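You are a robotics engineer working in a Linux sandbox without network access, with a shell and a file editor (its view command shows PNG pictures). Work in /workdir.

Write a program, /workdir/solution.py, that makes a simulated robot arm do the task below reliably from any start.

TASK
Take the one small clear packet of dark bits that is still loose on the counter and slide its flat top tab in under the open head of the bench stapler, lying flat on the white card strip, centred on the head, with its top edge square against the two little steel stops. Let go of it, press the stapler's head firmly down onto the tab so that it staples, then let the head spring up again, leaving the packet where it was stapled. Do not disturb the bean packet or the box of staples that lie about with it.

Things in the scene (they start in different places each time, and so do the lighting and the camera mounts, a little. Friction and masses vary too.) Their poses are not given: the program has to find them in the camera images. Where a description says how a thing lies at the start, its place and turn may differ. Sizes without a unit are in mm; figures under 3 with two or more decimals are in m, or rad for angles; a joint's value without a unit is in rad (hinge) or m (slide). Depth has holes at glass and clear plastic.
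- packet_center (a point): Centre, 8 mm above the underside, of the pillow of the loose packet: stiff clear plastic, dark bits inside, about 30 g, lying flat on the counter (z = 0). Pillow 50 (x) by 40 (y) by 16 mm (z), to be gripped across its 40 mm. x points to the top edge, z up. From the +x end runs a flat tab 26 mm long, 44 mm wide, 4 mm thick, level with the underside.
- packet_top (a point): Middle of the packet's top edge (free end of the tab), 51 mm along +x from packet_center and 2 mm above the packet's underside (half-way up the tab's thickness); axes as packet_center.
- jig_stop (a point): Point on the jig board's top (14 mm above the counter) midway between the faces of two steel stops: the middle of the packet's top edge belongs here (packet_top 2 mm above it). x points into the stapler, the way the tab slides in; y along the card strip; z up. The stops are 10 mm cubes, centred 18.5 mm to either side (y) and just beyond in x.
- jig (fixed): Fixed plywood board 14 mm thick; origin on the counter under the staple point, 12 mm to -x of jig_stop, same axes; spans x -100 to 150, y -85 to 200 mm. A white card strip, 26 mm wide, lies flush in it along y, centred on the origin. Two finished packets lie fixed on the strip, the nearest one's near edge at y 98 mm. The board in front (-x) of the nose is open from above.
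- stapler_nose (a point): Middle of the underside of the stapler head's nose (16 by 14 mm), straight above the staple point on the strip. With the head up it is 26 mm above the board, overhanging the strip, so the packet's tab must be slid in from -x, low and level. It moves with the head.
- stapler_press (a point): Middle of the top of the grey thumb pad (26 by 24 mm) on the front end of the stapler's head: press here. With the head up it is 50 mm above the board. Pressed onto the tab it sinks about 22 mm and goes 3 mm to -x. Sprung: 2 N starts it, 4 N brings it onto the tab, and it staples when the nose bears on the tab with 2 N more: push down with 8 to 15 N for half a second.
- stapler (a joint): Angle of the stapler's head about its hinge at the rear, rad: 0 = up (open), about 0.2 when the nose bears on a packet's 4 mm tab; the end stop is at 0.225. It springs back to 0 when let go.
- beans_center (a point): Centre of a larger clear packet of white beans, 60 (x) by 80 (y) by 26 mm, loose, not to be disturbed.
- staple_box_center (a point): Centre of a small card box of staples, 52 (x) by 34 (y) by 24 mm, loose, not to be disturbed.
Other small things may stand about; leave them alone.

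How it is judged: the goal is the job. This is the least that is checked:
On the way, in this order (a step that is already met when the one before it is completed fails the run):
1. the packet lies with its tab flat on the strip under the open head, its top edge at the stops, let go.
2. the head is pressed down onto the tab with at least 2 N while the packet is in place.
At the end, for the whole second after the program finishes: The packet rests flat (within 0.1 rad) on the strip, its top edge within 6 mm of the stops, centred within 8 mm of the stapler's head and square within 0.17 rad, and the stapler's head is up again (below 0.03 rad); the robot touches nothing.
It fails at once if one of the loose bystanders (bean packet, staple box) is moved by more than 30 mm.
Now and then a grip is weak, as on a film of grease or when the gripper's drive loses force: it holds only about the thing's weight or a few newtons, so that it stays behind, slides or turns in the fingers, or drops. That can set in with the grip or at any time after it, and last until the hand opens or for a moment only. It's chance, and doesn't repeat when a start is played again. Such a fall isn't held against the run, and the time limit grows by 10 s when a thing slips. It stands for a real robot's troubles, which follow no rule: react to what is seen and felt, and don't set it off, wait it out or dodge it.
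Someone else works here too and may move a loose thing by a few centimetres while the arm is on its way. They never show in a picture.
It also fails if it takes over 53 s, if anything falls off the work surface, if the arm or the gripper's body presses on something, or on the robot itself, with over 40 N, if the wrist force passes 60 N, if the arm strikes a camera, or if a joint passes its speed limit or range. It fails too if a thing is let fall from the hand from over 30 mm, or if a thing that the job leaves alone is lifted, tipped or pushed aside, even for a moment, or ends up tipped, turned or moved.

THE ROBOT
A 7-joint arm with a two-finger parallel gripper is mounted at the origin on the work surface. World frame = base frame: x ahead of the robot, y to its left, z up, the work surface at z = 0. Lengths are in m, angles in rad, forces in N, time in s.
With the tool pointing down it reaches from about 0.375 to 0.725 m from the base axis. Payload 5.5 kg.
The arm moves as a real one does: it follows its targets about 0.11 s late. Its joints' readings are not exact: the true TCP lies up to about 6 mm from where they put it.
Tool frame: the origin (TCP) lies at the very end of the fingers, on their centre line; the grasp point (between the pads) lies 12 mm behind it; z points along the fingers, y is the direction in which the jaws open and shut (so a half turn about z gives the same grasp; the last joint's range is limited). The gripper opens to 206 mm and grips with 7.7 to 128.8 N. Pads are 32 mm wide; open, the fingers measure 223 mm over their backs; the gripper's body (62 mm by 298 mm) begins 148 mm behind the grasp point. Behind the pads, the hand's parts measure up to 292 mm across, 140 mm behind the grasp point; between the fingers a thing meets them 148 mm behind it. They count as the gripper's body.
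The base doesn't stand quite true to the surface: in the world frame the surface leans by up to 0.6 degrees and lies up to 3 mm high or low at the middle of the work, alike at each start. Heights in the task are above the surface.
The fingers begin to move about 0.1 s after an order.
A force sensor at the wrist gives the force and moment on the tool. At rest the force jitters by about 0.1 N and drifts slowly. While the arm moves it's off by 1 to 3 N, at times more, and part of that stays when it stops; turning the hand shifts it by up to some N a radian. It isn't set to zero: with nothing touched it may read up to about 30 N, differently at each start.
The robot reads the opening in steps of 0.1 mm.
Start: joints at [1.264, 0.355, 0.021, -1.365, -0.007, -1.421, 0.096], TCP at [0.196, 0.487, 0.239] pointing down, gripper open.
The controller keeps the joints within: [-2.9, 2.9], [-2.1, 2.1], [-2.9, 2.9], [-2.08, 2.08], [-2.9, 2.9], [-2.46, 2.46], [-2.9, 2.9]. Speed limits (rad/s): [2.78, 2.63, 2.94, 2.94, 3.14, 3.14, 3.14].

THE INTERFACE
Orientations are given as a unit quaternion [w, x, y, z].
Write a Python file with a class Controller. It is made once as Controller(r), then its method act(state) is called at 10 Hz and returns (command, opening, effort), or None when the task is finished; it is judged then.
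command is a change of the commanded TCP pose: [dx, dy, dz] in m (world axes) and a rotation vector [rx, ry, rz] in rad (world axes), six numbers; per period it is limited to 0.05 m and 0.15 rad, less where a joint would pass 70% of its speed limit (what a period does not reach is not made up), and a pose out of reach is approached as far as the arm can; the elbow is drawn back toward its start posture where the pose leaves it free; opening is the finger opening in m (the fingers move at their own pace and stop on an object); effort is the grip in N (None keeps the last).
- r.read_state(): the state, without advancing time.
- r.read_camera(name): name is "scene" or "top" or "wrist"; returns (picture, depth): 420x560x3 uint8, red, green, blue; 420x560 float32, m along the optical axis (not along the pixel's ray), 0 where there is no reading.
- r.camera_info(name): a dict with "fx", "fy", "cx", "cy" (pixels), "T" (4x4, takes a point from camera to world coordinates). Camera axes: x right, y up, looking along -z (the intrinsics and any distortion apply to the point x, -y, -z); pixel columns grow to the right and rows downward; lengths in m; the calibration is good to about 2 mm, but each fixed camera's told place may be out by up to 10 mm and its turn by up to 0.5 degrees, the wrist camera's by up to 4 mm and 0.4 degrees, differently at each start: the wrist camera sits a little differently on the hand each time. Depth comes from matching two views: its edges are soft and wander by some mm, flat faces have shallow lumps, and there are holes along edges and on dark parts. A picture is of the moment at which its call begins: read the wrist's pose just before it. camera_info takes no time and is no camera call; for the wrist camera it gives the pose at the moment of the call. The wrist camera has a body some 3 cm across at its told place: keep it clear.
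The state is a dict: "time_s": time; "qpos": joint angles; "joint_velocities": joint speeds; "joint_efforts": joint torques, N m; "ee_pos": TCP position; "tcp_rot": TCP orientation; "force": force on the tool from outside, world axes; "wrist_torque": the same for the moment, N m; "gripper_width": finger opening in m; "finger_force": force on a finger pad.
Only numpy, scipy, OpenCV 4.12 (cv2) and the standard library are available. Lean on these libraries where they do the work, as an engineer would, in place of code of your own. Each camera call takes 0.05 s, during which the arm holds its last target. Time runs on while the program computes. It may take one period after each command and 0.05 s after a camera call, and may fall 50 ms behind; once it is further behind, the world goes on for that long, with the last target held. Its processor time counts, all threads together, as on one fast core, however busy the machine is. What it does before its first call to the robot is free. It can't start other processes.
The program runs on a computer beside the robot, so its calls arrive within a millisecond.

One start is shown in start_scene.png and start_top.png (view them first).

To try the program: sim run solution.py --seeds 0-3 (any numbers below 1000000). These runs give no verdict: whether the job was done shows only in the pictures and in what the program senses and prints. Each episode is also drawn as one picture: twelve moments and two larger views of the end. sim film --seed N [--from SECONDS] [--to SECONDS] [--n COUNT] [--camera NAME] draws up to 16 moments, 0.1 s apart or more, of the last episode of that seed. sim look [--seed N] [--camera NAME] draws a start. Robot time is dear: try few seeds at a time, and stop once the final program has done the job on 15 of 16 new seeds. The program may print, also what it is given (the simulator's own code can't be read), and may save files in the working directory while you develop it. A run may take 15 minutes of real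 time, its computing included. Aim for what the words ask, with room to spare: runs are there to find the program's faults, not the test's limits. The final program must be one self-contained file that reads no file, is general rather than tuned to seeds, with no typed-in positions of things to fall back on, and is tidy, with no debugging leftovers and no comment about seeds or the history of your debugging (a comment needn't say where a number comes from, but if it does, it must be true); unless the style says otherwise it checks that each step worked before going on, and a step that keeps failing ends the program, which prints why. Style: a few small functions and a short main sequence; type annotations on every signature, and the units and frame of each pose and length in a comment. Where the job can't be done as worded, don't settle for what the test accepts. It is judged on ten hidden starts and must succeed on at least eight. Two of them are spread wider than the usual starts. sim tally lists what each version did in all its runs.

```bash
cd /workdir; ls -la; sim --help; nproc; python3 -V
```

View /workdir/start_scene.png

View /workdir/start_top.png

```text
total 712
drwxr-xr-x  3 agent agent   4096 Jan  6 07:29 .
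drwxr-xr-x 23 root  root    4096 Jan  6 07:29 ..
drwxr-xr-x  2 agent agent   4096 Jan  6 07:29 pics
-rw-r--r--  1 agent agent 403466 Jan  1  1970 start_scene.png
-rw-r--r--  1 agent agent 310126 Jan  1  1970 start_top.png
usage: sim [-h] {run,look,film,tally} ...

positional arguments:
  {run,look,film,tally}

options:
  -h, --help            show this help message and exit
4
Python 3.13.15
```

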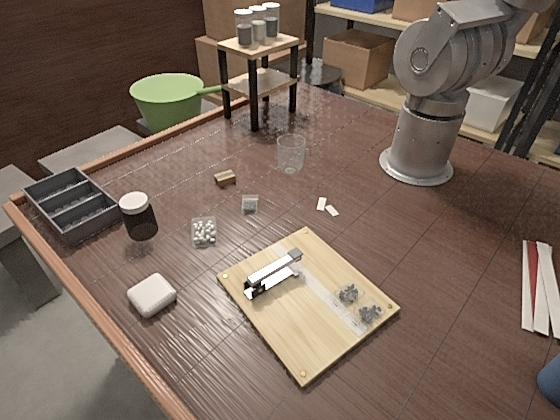

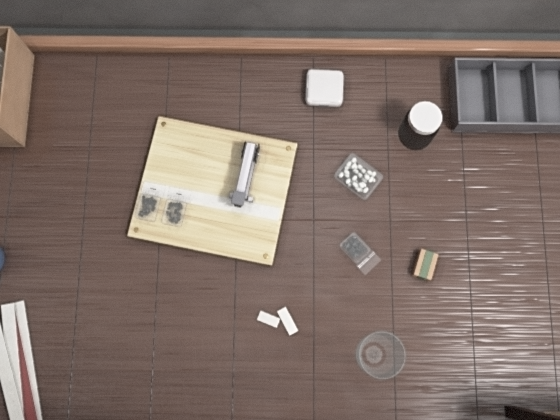

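```bash
cd /workdir; for c in run look film tally; do sim $c --help; done; ls pics; for s in 1 2 3 4 5 6; do sim look --seed $s --camera top; done; sim look --seed 1 --camera wrist; ls pics
```

```text
usage: sim run [-h] [--seeds SEEDS] [--film] program

positional arguments:
  program

options:
  -h, --help     show this help message and exit
  --seeds SEEDS
  --film
usage: sim look [-h] [--seed SEED] [--camera CAMERA]

options:
  -h, --help       show this help message and exit
  --seed SEED
  --camera CAMERA
usage: sim film [-h] [--seed SEED] [--from START] [--to STOP] [--n N]
                [--camera CAMERA]

options:
  -h, --help       show this help message and exit
  --seed SEED
  --from START
  --to STOP
  --n N
  --camera CAMERA
usage: sim tally [-h] [program]

positional arguments:
  program

options:
  -h, --help  show this help message and exit
picture: /workdir/pics/look_1.png
picture: /workdir/pics/look_2.png
picture: /workdir/pics/look_3.png
picture: /workdir/pics/look_4.png
picture: /workdir/pics/look_5.png
picture: /workdir/pics/look_6.png
picture: /workdir/pics/look_7.png
look_1.png
look_2.png
look_3.png
look_4.png
look_5.png
look_6.png
look_7.png
```

```bash
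cd /workdir; python3 -c "
import cv2,numpy as np
im=[cv2.imread(f'pics/look_{i}.png') for i in range(1,8)]
print([i.shape for i in im])
cv2.imwrite('m.png',np.vstack([np.hstack(im[:3]),np.hstack(im[3:6])]))"
```

View /workdir/m.png

View /workdir/pics/look_7.png

```text
[(420, 560, 3), (420, 560, 3), (420, 560, 3), (420, 560, 3), (420, 560, 3), (420, 560, 3), (420, 560, 3)]
```

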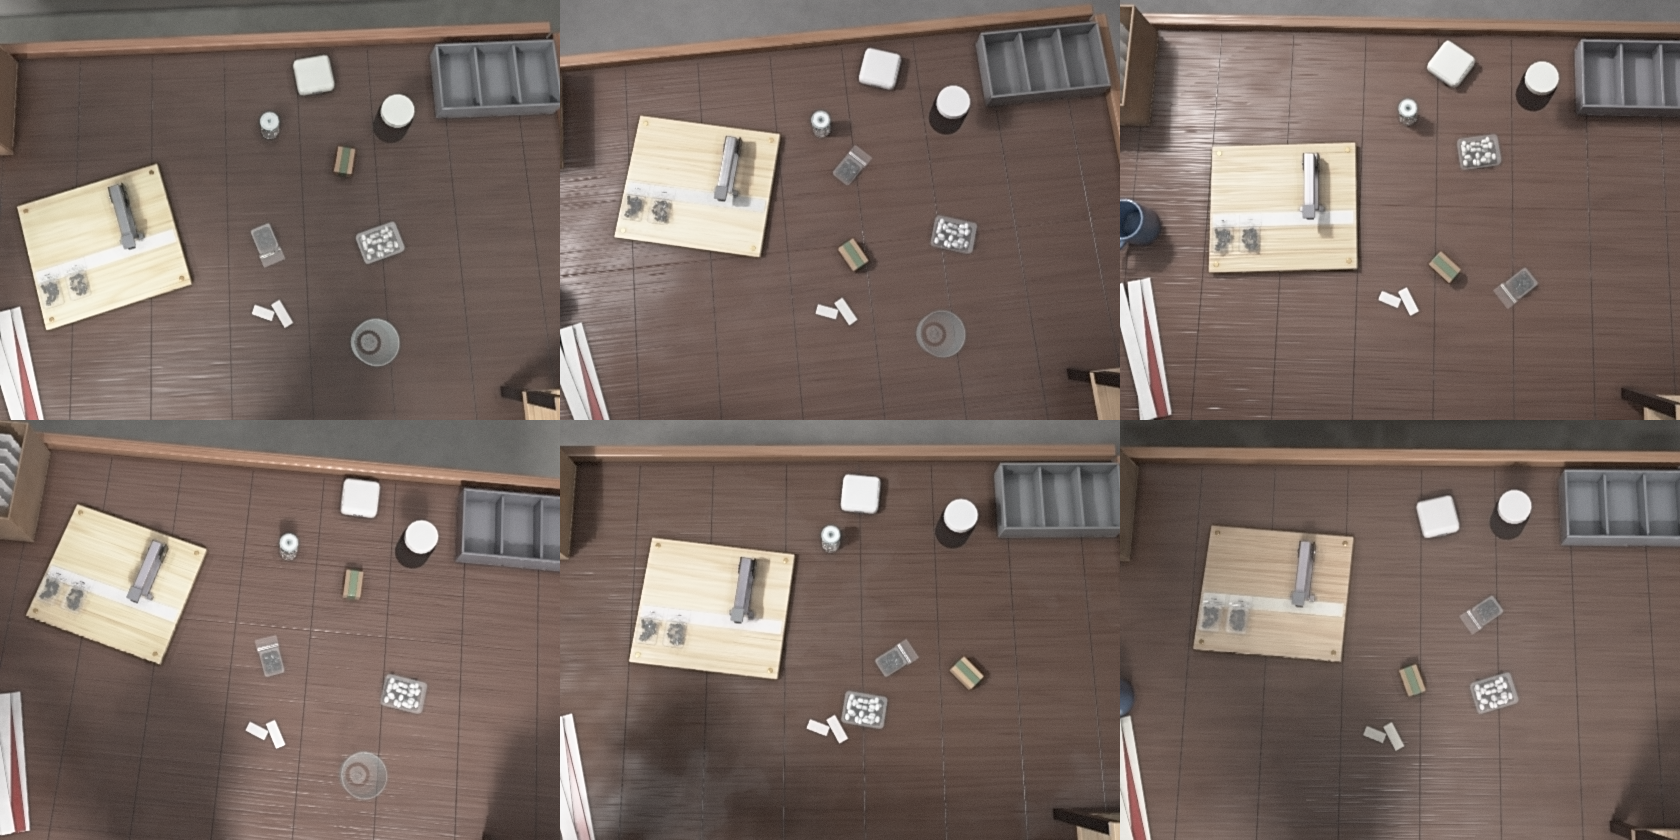

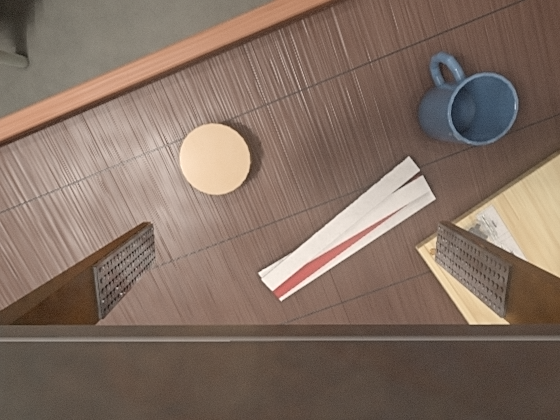

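```bash
cd /workdir; mkdir -p data; cat > cap.py <<'E'
import numpy as np, pickle, glob
class Controller:
    def __init__(s,r): s.r=r
    def act(s,st):
        d={'st':st}
        for c in ('top','scene','wrist'):
            d[c]=(s.r.camera_info(c),)+tuple(s.r.read_camera(c))
        n=len(glob.glob('/workdir/data/s*.pkl'))
        import hashlib
        pickle.dump(d,open('/workdir/data/s_%s.pkl'%hashlib.md5(d['top'][1].tobytes()).hexdigest()[:6],'wb'))
        np.set_printoptions(precision=4,suppress=True)
        if n<1:
            print(st)
            for c in ('top','scene','wrist'): print(c,d[c][0])
        return None
E
time sim run cap.py --seeds 0-11; ls -lt data
```

```text
seed 0: ran (1.45 s)
  peaks (forces smoothed over 0.04 s; joint_speed as a share of its limit): {'wrist_N': 0.04, 'joint_speed': 0.0}
seed 1: ran (1.45 s)
  peaks (forces smoothed over 0.04 s; joint_speed as a share of its limit): {'wrist_N': 0.04, 'joint_speed': 0.0}
seed 2: ran (1.45 s)
  peaks (forces smoothed over 0.04 s; joint_speed as a share of its limit): {'wrist_N': 0.04, 'joint_speed': 0.0}
seed 3: ran (1.45 s)
  peaks (forces smoothed over 0.04 s; joint_speed as a share of its limit): {'wrist_N': 0.04, 'joint_speed': 0.0}
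  printed:
    {'time_s': 0.0, 'qpos': array([ 1.2635,  0.3552,  0.0213, -1.3659, -0.0073, -1.4215,  0.0955]), 'joint_velocities': array([ 0.0002,  0.0007, -0.0002, -0.0007,  0.    , -0.0007,  0.0003]), 'joint_efforts': array([  0.0186, -64.6828,  -3.7112,  28.7073,  -2.1347,  -0.0529,
             0.0153]), 'ee_pos': array([0.1954, 0.4869, 0.2381]), 'tcp_rot': array([ 0.0002,  0.8284,  0.5601, -0.0004]), 'force': array([ 6.0646, -0.1201,  0.3795]), 'wrist_torque': array([-0.0003, -0.0814, -0.0449]), 'finger_force': 0.0, 'gripper_width': 0.20564}
    top {'fx': 625.2101932854131, 'fy': 625.2101932854131, 'cx': 283.6632385623442, 'cy': 209.22287038532147, 'T': array([[ 0.0232,  0.9844, -0.1742,  0.3055],
           [-0.9997,  0.0213, -0.013 , -0.1099],
           [-0.0091,  0.1744,  0.9846,  1.2175],
           [ 0.    ,  0.    ,  0.    ,  1.    ]])}
    scene {'fx': 356.44262764819166, 'fy': 356.44262764819166, 'cx': 278.79603552980814, 'cy': 210.06250684453713, 'T': array([[-0.6737, -0.5131,  0.5319,  0.9594],
           [ 0.739 , -0.4635,  0.4889,  0.282 ],
           [-0.0043,  0.7224,  0.6914,  0.6143],
           [ 0.    ,  0.    ,  0.    ,  1.    ]])}
    wrist {'fx': 363.08101503588074, 'fy': 363.08101503588074, 'cx': 279.23513185531266, 'cy': 206.92679815355626, 'T': array([[ 0.9277,  0.3644,  0.081 ,  0.2141],
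           [-0.3733,  0.9055,  0.2017,  0.5658],
           [ 0.0001, -0.2173,  0.9761,  0.4942],
           [ 0.    ,  0.    ,  0.    ,  1.    ]])}
seed 4: ran (1.45 s)
  peaks (forces smoothed over 0.04 s; joint_speed as a share of its limit): {'wrist_N': 0.04, 'joint_speed': 0.0}
seed 5: ran (1.45 s)
  peaks (forces smoothed over 0.04 s; joint_speed as a share of its limit): {'wrist_N': 0.04, 'joint_speed': 0.0}
seed 6: ran (1.45 s)
  peaks (forces smoothed over 0.04 s; joint_speed as a share of its limit): {'wrist_N': 0.04, 'joint_speed': 0.0}
seed 7: ran (1.45 s)
  peaks (forces smoothed over 0.04 s; joint_speed as a share of its limit): {'wrist_N': 0.04, 'joint_speed': 0.0}
seed 8: ran (1.45 s)
  peaks (forces smoothed over 0.04 s; joint_speed as a share of its limit): {'wrist_N': 0.04, 'joint_speed': 0.0}
seed 9: ran (1.45 s)
  peaks (forces smoothed over 0.04 s; joint_speed as a share of its limit): {'wrist_N': 0.04, 'joint_speed': 0.0}
seed 10: ran (1.45 s)
  peaks (forces smoothed over 0.04 s; joint_speed as a share of its limit): {'wrist_N': 0.04, 'joint_speed': 0.0}
seed 11: ran (1.45 s)
  peaks (forces smoothed over 0.04 s; joint_speed as a share of its limit): {'wrist_N': 0.04, 'joint_speed': 0.0}
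12 run
total 57936
-rw-r--r-- 1 agent agent 4940988 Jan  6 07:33 s_71d019.pkl
-rw-r--r-- 1 agent agent 4940988 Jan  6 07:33 s_c39ec2.pkl
-rw-r--r-- 1 agent agent 4940988 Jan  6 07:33 s_59e26e.pkl
-rw-r--r-- 1 agent agent 4940988 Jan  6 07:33 s_b5d72a.pkl
-rw-r--r-- 1 agent agent 4940988 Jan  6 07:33 s_013760.pkl
-rw-r--r-- 1 agent agent 4940988 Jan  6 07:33 s_af176e.pkl
-rw-r--r-- 1 agent agent 4940988 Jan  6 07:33 s_b6eda3.pkl
-rw-r--r-- 1 agent agent 4940988 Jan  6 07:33 s_89fa4d.pkl
-rw-r--r-- 1 agent agent 4940988 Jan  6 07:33 s_2ab715.pkl
-rw-r--r-- 1 agent agent 4940988 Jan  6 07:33 s_adb748.pkl
-rw-r--r-- 1 agent agent 4940988 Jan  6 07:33 s_db8e52.pkl
-rw-r--r-- 1 agent agent 4940988 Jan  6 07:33 s_cd346e.pkl

real	0m21.396s
user	0m0.046s
sys	0m0.008s
```

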